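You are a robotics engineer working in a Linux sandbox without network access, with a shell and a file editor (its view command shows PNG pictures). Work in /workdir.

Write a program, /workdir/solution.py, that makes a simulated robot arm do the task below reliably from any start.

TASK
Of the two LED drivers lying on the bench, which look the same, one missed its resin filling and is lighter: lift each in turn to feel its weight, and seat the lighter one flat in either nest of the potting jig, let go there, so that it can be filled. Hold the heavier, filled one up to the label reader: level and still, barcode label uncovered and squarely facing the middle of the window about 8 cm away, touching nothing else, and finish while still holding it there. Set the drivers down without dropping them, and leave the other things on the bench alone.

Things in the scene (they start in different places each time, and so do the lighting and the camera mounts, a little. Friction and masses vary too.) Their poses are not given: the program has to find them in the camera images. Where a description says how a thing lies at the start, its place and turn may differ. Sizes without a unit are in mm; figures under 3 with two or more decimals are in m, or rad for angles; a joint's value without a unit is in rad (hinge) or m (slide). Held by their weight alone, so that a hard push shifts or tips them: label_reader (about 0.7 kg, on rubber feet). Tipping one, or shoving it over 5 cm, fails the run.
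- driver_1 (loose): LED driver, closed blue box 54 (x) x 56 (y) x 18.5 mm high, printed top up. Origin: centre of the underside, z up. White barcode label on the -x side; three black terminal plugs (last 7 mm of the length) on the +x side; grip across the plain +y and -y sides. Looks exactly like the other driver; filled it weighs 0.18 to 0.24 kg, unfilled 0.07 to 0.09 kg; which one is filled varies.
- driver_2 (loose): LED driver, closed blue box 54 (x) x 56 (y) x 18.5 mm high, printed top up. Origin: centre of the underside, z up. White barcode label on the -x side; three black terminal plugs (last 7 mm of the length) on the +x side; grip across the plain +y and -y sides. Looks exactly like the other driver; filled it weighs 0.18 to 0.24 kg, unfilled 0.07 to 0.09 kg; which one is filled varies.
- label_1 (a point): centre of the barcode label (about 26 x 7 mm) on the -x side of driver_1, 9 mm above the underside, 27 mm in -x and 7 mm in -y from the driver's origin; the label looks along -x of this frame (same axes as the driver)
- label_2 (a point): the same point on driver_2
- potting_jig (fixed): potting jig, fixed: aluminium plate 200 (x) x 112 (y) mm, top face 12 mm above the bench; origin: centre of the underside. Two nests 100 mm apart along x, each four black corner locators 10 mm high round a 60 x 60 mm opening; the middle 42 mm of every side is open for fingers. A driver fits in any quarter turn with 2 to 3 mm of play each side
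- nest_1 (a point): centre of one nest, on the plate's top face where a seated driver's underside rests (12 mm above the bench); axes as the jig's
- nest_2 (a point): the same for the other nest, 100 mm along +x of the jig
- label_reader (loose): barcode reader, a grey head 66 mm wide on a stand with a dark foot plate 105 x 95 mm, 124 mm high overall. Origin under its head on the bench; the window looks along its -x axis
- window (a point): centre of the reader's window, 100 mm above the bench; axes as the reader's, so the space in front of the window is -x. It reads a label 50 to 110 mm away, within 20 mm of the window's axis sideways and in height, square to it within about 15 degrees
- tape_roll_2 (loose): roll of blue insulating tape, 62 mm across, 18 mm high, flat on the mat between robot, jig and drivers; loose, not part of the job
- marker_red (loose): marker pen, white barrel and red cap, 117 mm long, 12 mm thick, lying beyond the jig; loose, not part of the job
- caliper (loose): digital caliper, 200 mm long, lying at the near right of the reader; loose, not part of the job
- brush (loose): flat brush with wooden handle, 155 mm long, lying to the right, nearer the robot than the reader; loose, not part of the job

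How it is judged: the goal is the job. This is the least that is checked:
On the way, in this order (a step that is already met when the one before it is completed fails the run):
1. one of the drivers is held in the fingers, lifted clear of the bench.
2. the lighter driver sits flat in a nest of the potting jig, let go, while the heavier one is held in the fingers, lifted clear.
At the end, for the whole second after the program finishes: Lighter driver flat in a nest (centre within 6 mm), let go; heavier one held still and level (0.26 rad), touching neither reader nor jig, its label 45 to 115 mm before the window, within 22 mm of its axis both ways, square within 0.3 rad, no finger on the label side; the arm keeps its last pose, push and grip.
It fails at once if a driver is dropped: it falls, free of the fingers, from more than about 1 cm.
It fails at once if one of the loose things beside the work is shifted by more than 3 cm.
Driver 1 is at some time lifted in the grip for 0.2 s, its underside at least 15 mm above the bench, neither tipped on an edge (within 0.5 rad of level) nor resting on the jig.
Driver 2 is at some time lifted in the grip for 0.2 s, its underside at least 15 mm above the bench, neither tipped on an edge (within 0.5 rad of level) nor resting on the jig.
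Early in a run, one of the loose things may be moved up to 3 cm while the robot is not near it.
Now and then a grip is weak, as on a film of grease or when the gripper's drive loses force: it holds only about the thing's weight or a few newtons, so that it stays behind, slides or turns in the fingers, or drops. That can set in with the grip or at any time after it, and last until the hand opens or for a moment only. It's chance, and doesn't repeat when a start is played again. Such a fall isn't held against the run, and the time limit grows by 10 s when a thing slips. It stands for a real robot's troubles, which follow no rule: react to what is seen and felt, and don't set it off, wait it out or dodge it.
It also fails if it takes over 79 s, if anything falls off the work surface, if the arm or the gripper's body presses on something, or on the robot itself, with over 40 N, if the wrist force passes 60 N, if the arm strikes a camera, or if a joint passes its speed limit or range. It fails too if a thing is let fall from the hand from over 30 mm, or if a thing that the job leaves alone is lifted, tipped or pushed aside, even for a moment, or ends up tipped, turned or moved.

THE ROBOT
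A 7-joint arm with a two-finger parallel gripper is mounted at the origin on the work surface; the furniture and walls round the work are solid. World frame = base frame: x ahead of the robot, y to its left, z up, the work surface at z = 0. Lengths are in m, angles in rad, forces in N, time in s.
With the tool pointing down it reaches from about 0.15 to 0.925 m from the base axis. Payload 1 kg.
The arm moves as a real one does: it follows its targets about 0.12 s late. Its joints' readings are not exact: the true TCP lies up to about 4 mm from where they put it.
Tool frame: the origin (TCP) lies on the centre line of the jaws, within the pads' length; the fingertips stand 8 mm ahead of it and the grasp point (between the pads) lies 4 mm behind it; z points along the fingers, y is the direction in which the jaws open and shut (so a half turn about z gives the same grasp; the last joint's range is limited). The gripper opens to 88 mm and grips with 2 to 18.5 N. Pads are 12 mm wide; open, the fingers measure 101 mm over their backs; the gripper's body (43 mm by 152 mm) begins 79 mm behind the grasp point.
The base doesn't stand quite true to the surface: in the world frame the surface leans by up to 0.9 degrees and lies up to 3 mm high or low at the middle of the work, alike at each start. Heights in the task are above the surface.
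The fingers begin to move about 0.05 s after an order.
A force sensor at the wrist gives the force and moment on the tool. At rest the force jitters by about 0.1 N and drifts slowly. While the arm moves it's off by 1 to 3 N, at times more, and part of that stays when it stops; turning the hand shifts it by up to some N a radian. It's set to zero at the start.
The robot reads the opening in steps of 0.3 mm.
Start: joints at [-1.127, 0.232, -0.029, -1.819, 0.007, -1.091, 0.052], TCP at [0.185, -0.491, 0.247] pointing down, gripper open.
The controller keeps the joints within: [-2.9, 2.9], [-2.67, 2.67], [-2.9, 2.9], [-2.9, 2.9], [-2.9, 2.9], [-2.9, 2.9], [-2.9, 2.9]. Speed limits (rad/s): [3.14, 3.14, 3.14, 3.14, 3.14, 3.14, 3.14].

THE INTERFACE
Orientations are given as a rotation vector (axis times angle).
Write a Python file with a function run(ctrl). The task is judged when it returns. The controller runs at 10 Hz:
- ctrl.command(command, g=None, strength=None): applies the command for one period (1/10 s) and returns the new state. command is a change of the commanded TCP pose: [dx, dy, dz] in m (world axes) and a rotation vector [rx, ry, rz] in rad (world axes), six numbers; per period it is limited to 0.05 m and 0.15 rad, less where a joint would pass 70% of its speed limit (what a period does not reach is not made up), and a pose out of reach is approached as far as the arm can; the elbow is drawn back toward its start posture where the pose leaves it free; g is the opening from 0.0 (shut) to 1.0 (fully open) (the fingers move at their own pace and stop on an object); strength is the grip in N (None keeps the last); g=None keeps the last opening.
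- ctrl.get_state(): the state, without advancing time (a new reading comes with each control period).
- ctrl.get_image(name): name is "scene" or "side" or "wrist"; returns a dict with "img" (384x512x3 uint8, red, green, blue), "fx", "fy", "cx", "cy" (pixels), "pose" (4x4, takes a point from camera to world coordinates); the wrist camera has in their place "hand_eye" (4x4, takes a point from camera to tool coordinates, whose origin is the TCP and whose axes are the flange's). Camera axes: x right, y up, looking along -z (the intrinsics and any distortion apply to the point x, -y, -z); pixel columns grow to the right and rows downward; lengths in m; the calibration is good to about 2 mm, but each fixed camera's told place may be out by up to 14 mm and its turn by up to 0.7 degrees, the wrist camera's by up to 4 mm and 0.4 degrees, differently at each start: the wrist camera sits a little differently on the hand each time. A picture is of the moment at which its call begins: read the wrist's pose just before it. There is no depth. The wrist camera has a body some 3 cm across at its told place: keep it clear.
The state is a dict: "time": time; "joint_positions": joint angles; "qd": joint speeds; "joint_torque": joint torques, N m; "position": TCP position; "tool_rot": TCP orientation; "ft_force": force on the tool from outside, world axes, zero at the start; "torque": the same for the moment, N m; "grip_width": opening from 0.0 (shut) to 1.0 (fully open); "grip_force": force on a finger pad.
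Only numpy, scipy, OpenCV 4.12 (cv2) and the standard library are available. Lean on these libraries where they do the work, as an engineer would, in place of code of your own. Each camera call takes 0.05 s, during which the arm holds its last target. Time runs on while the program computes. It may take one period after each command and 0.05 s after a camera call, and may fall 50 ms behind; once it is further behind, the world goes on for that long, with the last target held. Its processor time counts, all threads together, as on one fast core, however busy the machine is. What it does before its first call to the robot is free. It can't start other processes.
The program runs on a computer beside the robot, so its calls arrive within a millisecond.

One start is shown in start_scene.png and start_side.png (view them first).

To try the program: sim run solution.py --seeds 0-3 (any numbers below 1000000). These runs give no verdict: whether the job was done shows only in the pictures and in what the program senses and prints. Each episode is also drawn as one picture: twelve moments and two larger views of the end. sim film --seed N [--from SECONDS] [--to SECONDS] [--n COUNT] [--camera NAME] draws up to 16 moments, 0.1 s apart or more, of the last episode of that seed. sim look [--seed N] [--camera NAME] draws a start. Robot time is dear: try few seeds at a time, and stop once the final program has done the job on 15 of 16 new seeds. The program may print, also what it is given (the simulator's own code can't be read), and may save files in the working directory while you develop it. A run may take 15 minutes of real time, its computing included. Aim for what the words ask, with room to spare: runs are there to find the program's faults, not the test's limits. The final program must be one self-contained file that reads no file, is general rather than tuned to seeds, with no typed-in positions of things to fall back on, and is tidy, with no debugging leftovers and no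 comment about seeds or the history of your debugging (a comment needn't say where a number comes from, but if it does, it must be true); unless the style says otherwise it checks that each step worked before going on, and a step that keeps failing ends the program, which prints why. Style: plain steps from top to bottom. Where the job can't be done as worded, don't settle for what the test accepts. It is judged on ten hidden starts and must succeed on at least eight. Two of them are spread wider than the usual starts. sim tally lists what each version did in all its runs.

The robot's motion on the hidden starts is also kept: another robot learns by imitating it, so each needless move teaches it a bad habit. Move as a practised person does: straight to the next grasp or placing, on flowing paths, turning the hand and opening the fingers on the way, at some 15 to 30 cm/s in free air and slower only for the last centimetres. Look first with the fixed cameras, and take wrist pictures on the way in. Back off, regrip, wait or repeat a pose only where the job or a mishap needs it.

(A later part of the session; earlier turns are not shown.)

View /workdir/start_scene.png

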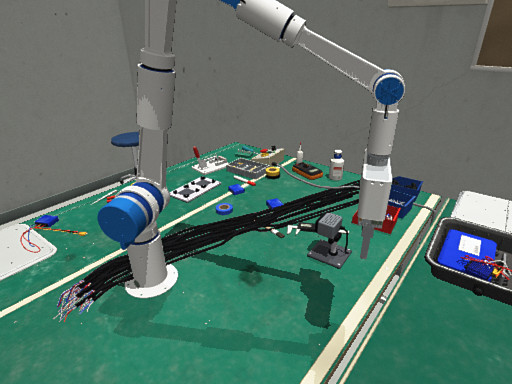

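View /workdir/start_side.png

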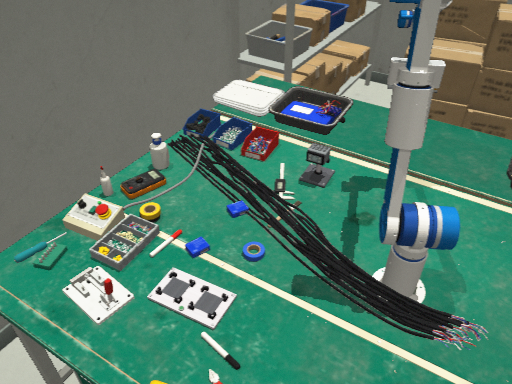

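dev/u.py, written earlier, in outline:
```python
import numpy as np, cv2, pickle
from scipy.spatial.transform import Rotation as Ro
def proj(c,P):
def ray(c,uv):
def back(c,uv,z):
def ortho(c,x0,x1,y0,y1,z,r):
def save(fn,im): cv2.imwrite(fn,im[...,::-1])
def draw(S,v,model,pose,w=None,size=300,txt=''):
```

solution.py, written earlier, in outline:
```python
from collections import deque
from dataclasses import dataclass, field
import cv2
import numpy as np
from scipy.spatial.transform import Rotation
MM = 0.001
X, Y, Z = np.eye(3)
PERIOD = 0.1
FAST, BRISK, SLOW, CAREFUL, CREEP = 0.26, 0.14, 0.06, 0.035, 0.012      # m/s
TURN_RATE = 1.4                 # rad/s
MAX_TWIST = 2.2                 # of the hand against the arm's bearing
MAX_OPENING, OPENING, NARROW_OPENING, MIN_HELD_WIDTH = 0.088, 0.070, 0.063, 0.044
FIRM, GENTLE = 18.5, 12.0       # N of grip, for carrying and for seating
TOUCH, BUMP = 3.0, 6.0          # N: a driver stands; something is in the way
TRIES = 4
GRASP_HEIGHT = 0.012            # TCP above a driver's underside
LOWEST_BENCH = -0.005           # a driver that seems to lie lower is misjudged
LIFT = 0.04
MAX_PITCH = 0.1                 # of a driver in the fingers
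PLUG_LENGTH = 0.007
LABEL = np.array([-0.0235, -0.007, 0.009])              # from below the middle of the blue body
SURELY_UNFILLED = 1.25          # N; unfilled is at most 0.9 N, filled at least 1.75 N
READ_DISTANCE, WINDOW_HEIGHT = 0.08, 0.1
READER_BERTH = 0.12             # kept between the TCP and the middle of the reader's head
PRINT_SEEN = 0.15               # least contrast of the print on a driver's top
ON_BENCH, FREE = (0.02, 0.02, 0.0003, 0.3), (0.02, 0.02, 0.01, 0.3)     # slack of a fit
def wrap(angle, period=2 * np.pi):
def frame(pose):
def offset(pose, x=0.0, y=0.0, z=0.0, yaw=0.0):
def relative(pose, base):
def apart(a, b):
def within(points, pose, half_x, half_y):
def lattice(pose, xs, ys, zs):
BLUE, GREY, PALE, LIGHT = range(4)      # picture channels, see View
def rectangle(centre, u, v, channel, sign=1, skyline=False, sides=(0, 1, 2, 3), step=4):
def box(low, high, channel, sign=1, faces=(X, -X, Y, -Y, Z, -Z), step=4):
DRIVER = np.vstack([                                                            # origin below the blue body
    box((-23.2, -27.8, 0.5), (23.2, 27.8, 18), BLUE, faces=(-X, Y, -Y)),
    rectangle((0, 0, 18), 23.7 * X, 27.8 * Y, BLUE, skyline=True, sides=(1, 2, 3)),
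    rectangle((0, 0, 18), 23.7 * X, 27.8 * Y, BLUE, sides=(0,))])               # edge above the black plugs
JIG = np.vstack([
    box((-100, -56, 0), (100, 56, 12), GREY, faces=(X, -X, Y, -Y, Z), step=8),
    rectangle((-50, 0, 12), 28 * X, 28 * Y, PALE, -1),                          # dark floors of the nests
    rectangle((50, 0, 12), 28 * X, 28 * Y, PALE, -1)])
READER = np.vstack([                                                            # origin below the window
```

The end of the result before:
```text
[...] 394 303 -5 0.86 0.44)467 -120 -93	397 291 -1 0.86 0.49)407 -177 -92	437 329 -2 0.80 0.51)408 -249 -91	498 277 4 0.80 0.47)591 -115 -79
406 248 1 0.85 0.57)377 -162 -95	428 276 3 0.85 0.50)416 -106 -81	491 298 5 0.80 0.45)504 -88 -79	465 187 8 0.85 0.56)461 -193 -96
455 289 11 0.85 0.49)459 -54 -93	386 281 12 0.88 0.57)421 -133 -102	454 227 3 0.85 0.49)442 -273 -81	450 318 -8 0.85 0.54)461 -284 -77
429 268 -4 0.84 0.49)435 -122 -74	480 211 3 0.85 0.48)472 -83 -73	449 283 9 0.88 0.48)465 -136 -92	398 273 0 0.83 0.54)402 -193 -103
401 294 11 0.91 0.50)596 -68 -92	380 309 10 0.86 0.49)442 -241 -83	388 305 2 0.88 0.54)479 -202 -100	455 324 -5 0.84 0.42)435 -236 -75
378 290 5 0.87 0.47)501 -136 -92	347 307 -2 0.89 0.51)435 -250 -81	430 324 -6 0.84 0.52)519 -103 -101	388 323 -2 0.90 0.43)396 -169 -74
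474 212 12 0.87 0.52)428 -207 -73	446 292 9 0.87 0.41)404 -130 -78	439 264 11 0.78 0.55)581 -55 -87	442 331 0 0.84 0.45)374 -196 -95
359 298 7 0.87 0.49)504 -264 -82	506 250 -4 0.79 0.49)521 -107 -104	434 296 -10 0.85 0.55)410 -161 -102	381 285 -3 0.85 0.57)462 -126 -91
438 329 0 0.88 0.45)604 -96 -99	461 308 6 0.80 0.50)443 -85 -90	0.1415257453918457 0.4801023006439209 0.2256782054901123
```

```bash
cd /workdir; md5sum solution.py; sim run solution.py --seeds 7000-7007 | sed 's/(forces smoothed.*limit)//' | grep -v printed: | tee dev/final1.txt
```

```text
4f2d3787074e79cf6c2cc04f3ecac2f2  solution.py
seed 7000: ran (16.79 s, 0.29 s of it while the program computed)
  peaks : {'wrist_N': 15.66, 'joint_speed': 0.31}
    lifted a driver of 0.086 kg
    lifted a driver of 0.243 kg
    done: the lighter driver is in its nest, the heavier one is before the reader
seed 7001: ran (24.59 s, 0.39 s of it while the program computed)
  peaks : {'wrist_N': 7.02, 'joint_speed': 0.37}
    the grip is weak
    lifted a driver of 0.229 kg
    lifted a driver of 0.092 kg
    done: the lighter driver is in its nest, the heavier one is before the reader
seed 7002: ran (21.94 s, 0.29 s of it while the program computed)
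  peaks : {'wrist_N': 5.35, 'joint_speed': 0.35}
    lifted a driver of 0.193 kg
    lifted a driver of 0.088 kg
    done: the lighter driver is in its nest, the heavier one is before the reader
seed 7003: ran (21.83 s, 0.28 s of it while the program computed)
  peaks : {'wrist_N': 5.81, 'joint_speed': 0.42}
    lifted a driver of 0.227 kg
    lifted a driver of 0.080 kg
    done: the lighter driver is in its nest, the heavier one is before the reader
seed 7004: ran (22.77 s, 0.47 s of it while the program computed)
  peaks : {'wrist_N': 8.03, 'joint_speed': 0.43}
    lifted a driver of 0.228 kg
    lifted a driver of 0.084 kg
    done: the lighter driver is in its nest, the heavier one is before the reader
seed 7005: ran (19.23 s, 0.33 s of it while the program computed)
  peaks : {'wrist_N': 6.63, 'joint_speed': 0.43}
    lifted a driver of 0.060 kg
    the grip is weak
    lifted a driver of 0.231 kg
    done: the lighter driver is in its nest, the heavier one is before the reader
seed 7006: ran (18.98 s, 0.23 s of it while the program computed)
  peaks : {'wrist_N': 6.51, 'joint_speed': 0.41}
    lifted a driver of 0.092 kg
    lifted a driver of 0.227 kg
    done: the lighter driver is in its nest, the heavier one is before the reader
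seed 7007: ran (22.02 s, 0.42 s of it while the program computed)
  peaks : {'wrist_N': 8.51, 'joint_speed': 0.32}
    lifted a driver of 0.227 kg
    lifted a driver of 0.079 kg
    done: the lighter driver is in its nest, the heavier one is before the reader
seed 7000 drawn, picture: /workdir/pics/film_42_7000.png
seed 7001 drawn, picture: /workdir/pics/film_42_7001.png
seed 7002 drawn, picture: /workdir/pics/film_42_7002.png
seed 7003 drawn, picture: /workdir/pics/film_42_7003.png
seed 7004 drawn, picture: /workdir/pics/film_42_7004.png
seed 7005 drawn, picture: /workdir/pics/film_42_7005.png
seed 7006 drawn, picture: /workdir/pics/film_42_7006.png
seed 7007 drawn, picture: /workdir/pics/film_42_7007.png
8 run
```

```bash
cd /workdir; sim run solution.py --seeds 7008-7015 | sed 's/(forces smoothed.*limit)//' | grep -v -e printed: -e drawn | tee dev/final2.txt; python3 -c "
import cv2,glob,numpy as np
for k,o in ((7000,'m'),(7008,'m2')):
    a=[]
    for s in range(k,k+8):
        im=cv2.resize(cv2.imread(glob.glob('pics/film_*_%d.png'%s)[0])[675:],(1000,375),interpolation=cv2.INTER_AREA);cv2.putText(im,str(s),(5,40),0,.8,(0,255,255),2);a.append(im)
    cv2.imwrite('dev/%s.png'%o,np.vstack([np.hstack(a[i:i+2]) for i in range(0,8,2)]))"; sim tally | tail -8; md5sum solution.py
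```

View /workdir/dev/m.png

View /workdir/dev/m2.png

```text
seed 7008: ran (22.42 s, 0.38 s of it while the program computed)
  peaks : {'wrist_N': 10.47, 'joint_speed': 0.41}
    lifted a driver of 0.222 kg
    lifted a driver of 0.086 kg
    done: the lighter driver is in its nest, the heavier one is before the reader
seed 7009: ran (18.01 s, 0.36 s of it while the program computed)
  peaks : {'wrist_N': 10.32, 'joint_speed': 0.48}
    lifted a driver of 0.102 kg
    lifted a driver of 0.221 kg
    done: the lighter driver is in its nest, the heavier one is before the reader
seed 7010: ran (17.03 s, 0.38 s of it while the program computed)
  peaks : {'wrist_N': 8.24, 'joint_speed': 0.43}
    lifted a driver of 0.106 kg
    lifted a driver of 0.239 kg
    done: the lighter driver is in its nest, the heavier one is before the reader
seed 7011: ran (22.42 s, 0.37 s of it while the program computed)
  peaks : {'wrist_N': 13.41, 'joint_speed': 0.41}
    lifted a driver of 0.192 kg
    lifted a driver of 0.086 kg
    done: the lighter driver is in its nest, the heavier one is before the reader
seed 7012: ran (22.87 s, 0.33 s of it while the program computed)
  peaks : {'wrist_N': 7.2, 'joint_speed': 0.44}
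    lifted a driver of 0.231 kg
    lifted a driver of 0.090 kg
    done: the lighter driver is in its nest, the heavier one is before the reader
seed 7013: ran (22.5 s, 0.25 s of it while the program computed)
  peaks : {'wrist_N': 5.87, 'joint_speed': 0.37}
    the grip is weak
    lifted a driver of 0.221 kg
    lifted a driver of 0.087 kg
    the grip is weak
    done: the lighter driver is in its nest, the heavier one is before the reader
seed 7014: ran (18.16 s, 0.36 s of it while the program computed)
  peaks : {'wrist_N': 7.76, 'joint_speed': 0.43}
    lifted a driver of 0.073 kg
    lifted a driver of 0.246 kg
    done: the lighter driver is in its nest, the heavier one is before the reader
seed 7015: ran (23.73 s, 0.38 s of it while the program computed)
  peaks : {'wrist_N': 3.93, 'joint_speed': 0.42}
    lifted a driver of 0.223 kg
    lifted a driver of 0.095 kg
    done: the lighter driver is in its nest, the heavier one is before the reader
8 run
version 3, dev/logged.py: 2 runs, on seeds 0-1; peak wrist force 13 N, highest fall 1 mm, largest shift of a thing to be left alone 395 mm
version 4, dev/logged.py: 4 runs, on seeds 0-3; peak wrist force 10 N, highest fall 3 mm, largest shift of a thing to be left alone 396 mm
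version 5, dev/logged.py: 3 runs, on seeds 20,26,52; peak wrist force 11 N, highest fall 0 mm, largest shift of a thing to be left alone 314 mm
version 6, dev/logged.py: 4 runs, on seeds 24,26,33,62; peak wrist force 11 N, highest fall 0 mm, largest shift of a thing to be left alone 364 mm
version 7, dev/logged.py: 9 runs, on seeds 4-11,24; peak wrist force 9 N, highest fall 2 mm, largest shift of a thing to be left alone 408 mm
version 8, dev/logged.py: 3 runs, on seeds 12-14; peak wrist force 11 N, highest fall 62 mm, largest shift of a thing to be left alone 296 mm
version 9, dev/logged.py: 6 runs, on seeds 16,25,30,34,42,46; peak wrist force 13 N, highest fall 0 mm, largest shift of a thing to be left alone 504 mm
version 10, solution.py as it stands: 16 runs, on seeds 7000-7015; peak wrist force 16 N, highest fall 1 mm, largest shift of a thing to be left alone 425 mm
4f2d3787074e79cf6c2cc04f3ecac2f2  solution.py
```

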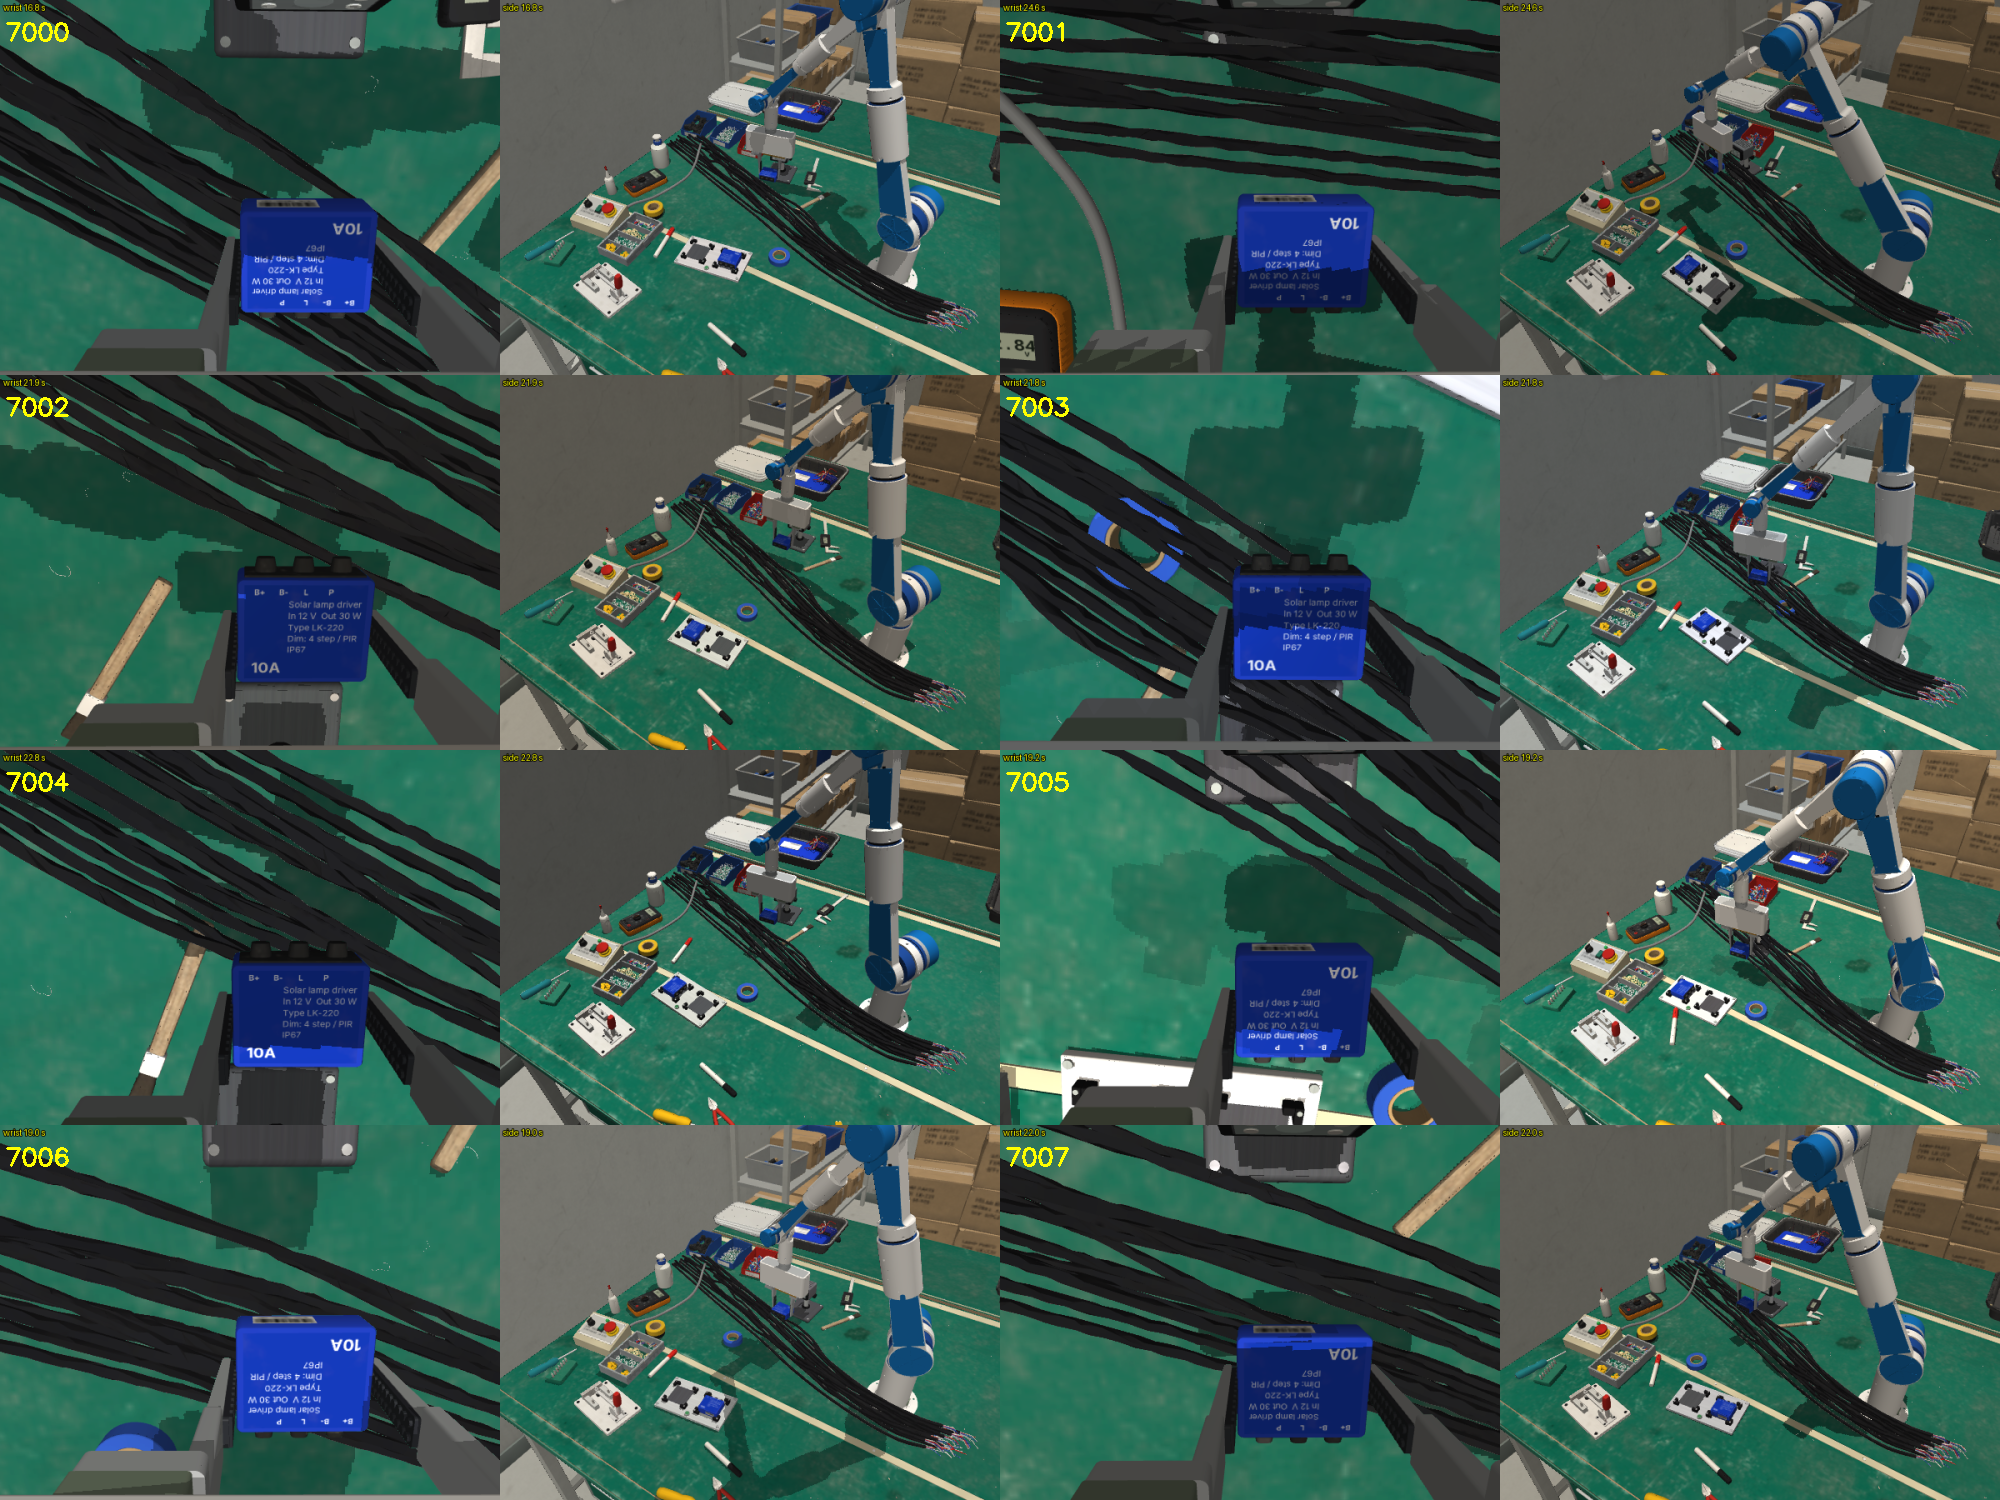

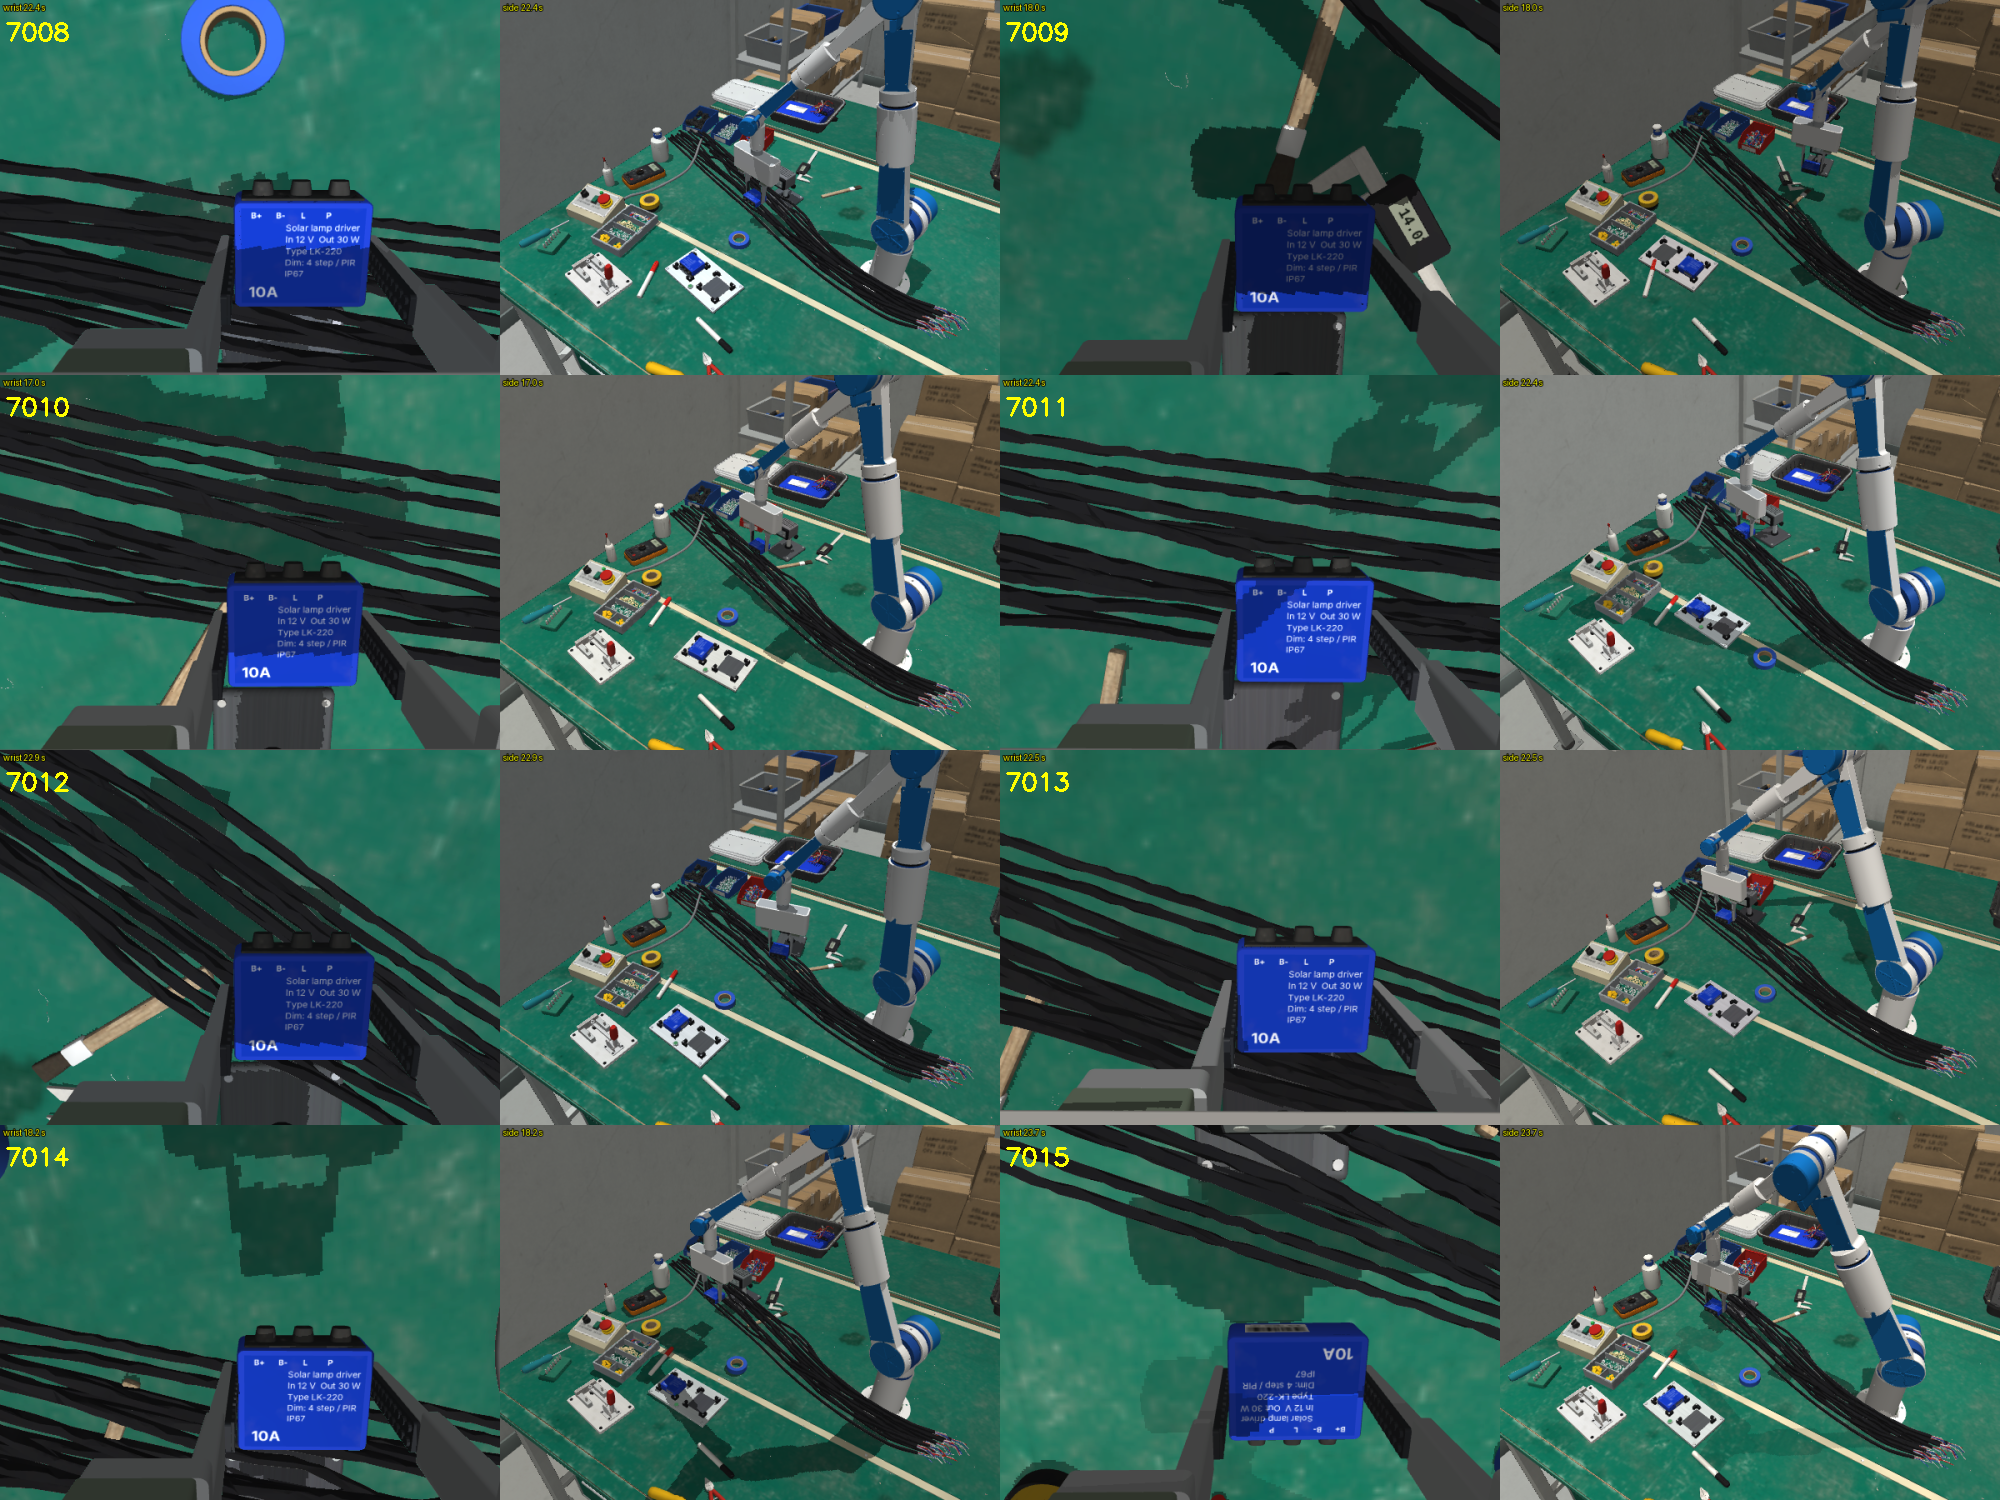

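```bash
cd /workdir; sim tally | head -3; cd dev; python3 - <<'E'
from u import *
import sys;sys.path.insert(0,'..')
import solution as S
for v,seeds,t in ((4,[0,1,2,3],396),(5,[20,52],314),(6,[26,33,62],364),(7,[4,5,6,7,8,9,10,11,24],408),(8,[12,13,14],296),(9,[16,25,30,34,42,46],504)):
    best=0
    for s in seeds:
        L=pickle.load(open('logs/s%d.pkl'%s,'rb'));ev=[e.split() for e in L['ev'] if 'END pick_up' in e or 'END seat' in e]
        first={}
        for e in ev: first.setdefault(float(e[-1])>1.3,np.array(e[3:6],float))
        seat=np.array([e for e in ev if e[2]=='seat'][0][3:6],float);last=[f for f in L['fits'] if f[3]=='DRIVER'][-1][4][:3]*1e3
        best=max(best,np.linalg.norm(seat-first[False]),np.linalg.norm(last-first[True]))
    print('version',v,'tally',t,'longest driver travel %.0f'%best)
E
cd ..; for s in $(seq 7000 7015); do f=$(sim film --seed $s --n 2 --camera side | grep -o '/workdir/[^ ]*png'); cp $f dev/fl_$s.png; done; python3 -c "
import cv2;print(cv2.imread('dev/fl_7000.png').shape)"
```

View /workdir/dev/fl_7000.png

```text
version 1, dev/cap.py: 2 runs, on seeds 0-1; peak wrist force 0 N, highest fall 0 mm, largest shift of a thing to be left alone 0 mm
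version 2, dev/survey.py: 1 runs, on seeds 0; peak wrist force 1 N, highest fall 0 mm, largest shift of a thing to be left alone 0 mm
version 3, dev/logged.py: 2 runs, on seeds 0-1; peak wrist force 13 N, highest fall 1 mm, largest shift of a thing to be left alone 395 mm
version 4 tally 396 longest driver travel 402
version 5 tally 314 longest driver travel 321
version 6 tally 364 longest driver travel 363
version 7 tally 408 longest driver travel 409
version 8 tally 296 longest driver travel 295
version 9 tally 504 longest driver travel 509
(450, 1200, 3)
```

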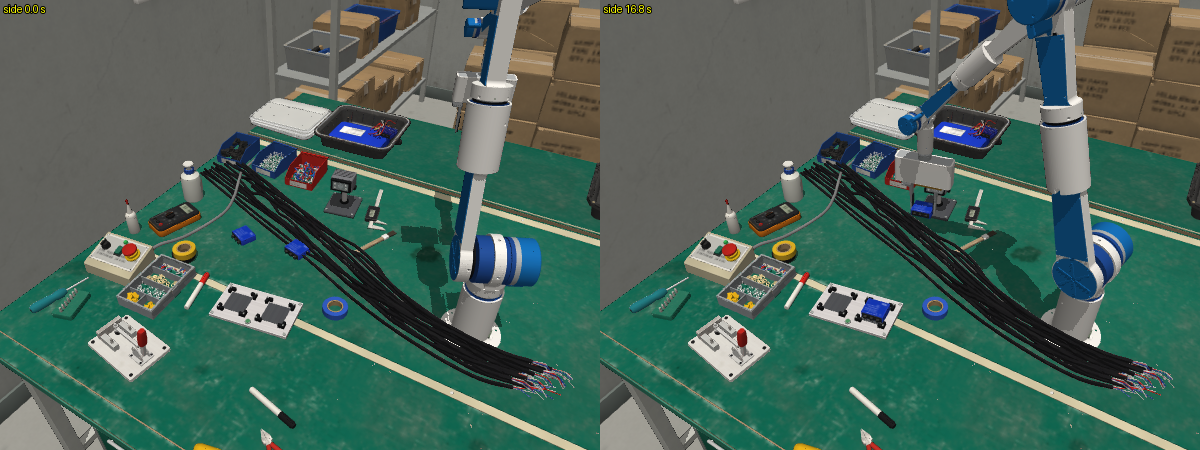

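```bash
cd /workdir; python3 -c "
import cv2,numpy as np
a=[]
for s in range(7000,7016):
    im=cv2.imread('dev/fl_%d.png'%s);A,B=im[160:380,160:410],im[160:380,760:1010]
    t=np.hstack([A,cv2.absdiff(A,B)]).copy();cv2.putText(t,str(s),(3,15),0,.5,(0,255,255),1);a.append(t)
cv2.imwrite('dev/m.png',np.vstack([np.hstack(a[i:i+4]) for i in range(0,16,4)]))"; awk 'length>120' solution.py; grep -n -i -e seed -e "open(" -e pickle solution.py; wc -l solution.py; md5sum solution.py
```

View /workdir/dev/m.png

```text
862 solution.py
4f2d3787074e79cf6c2cc04f3ecac2f2  solution.py
```

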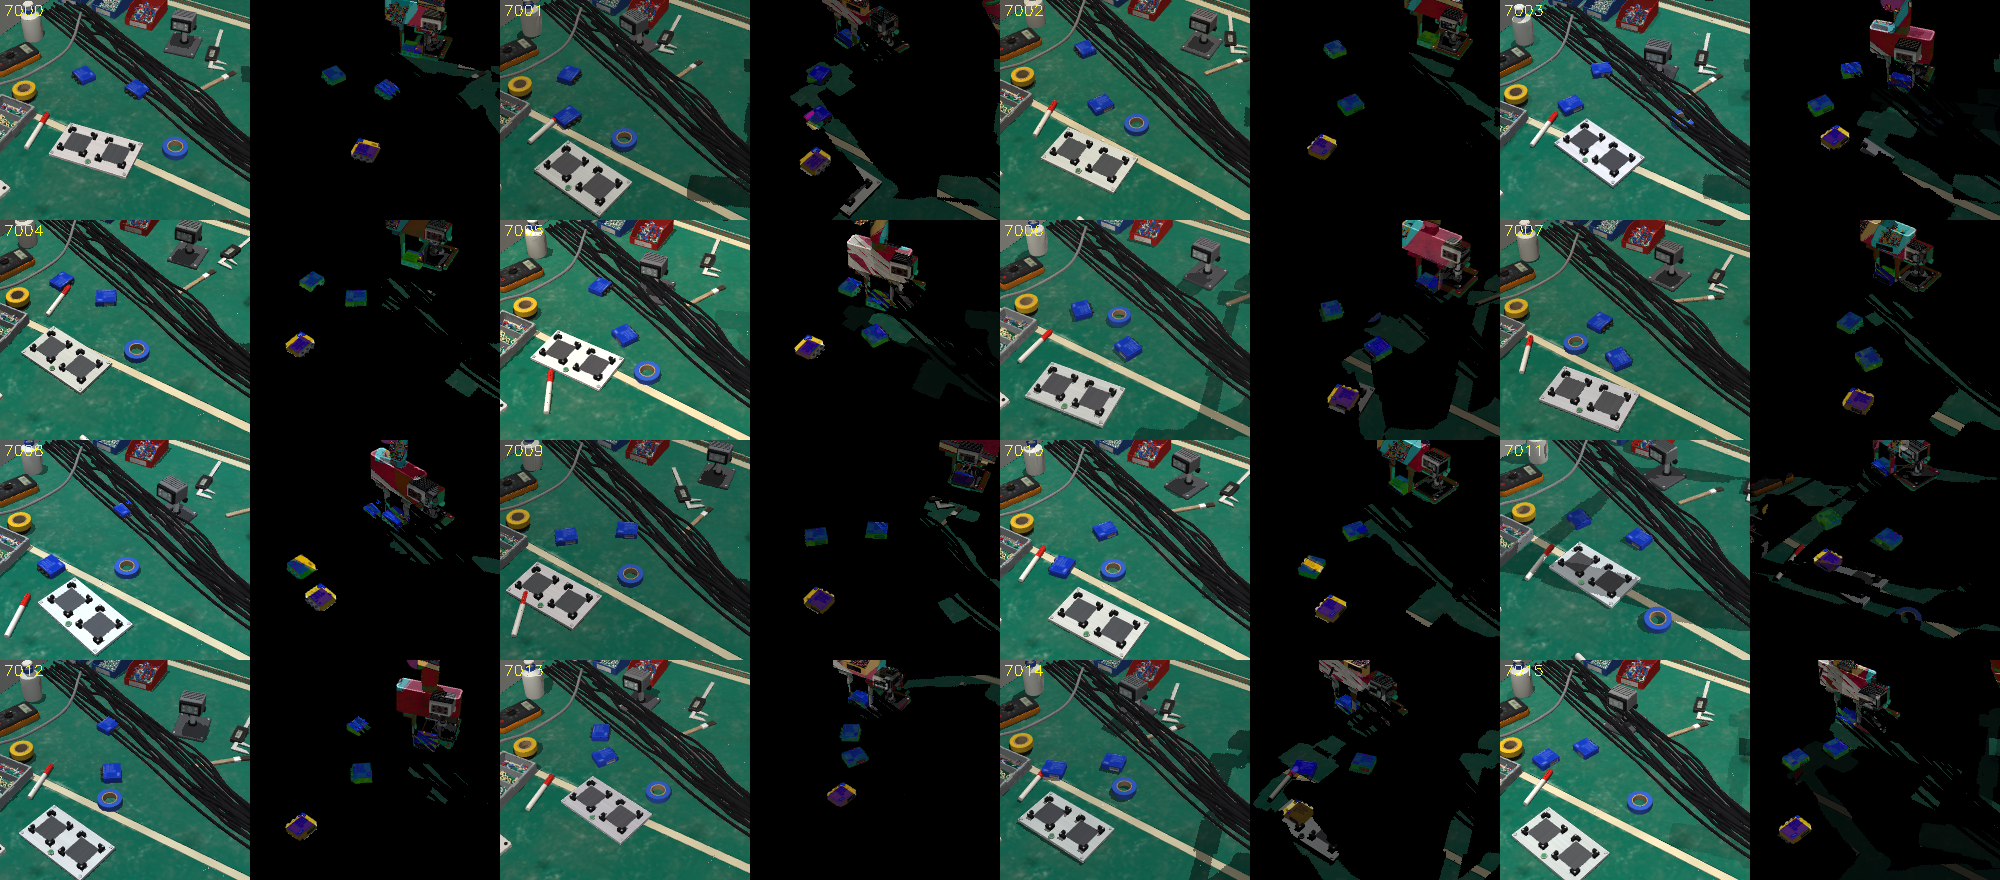

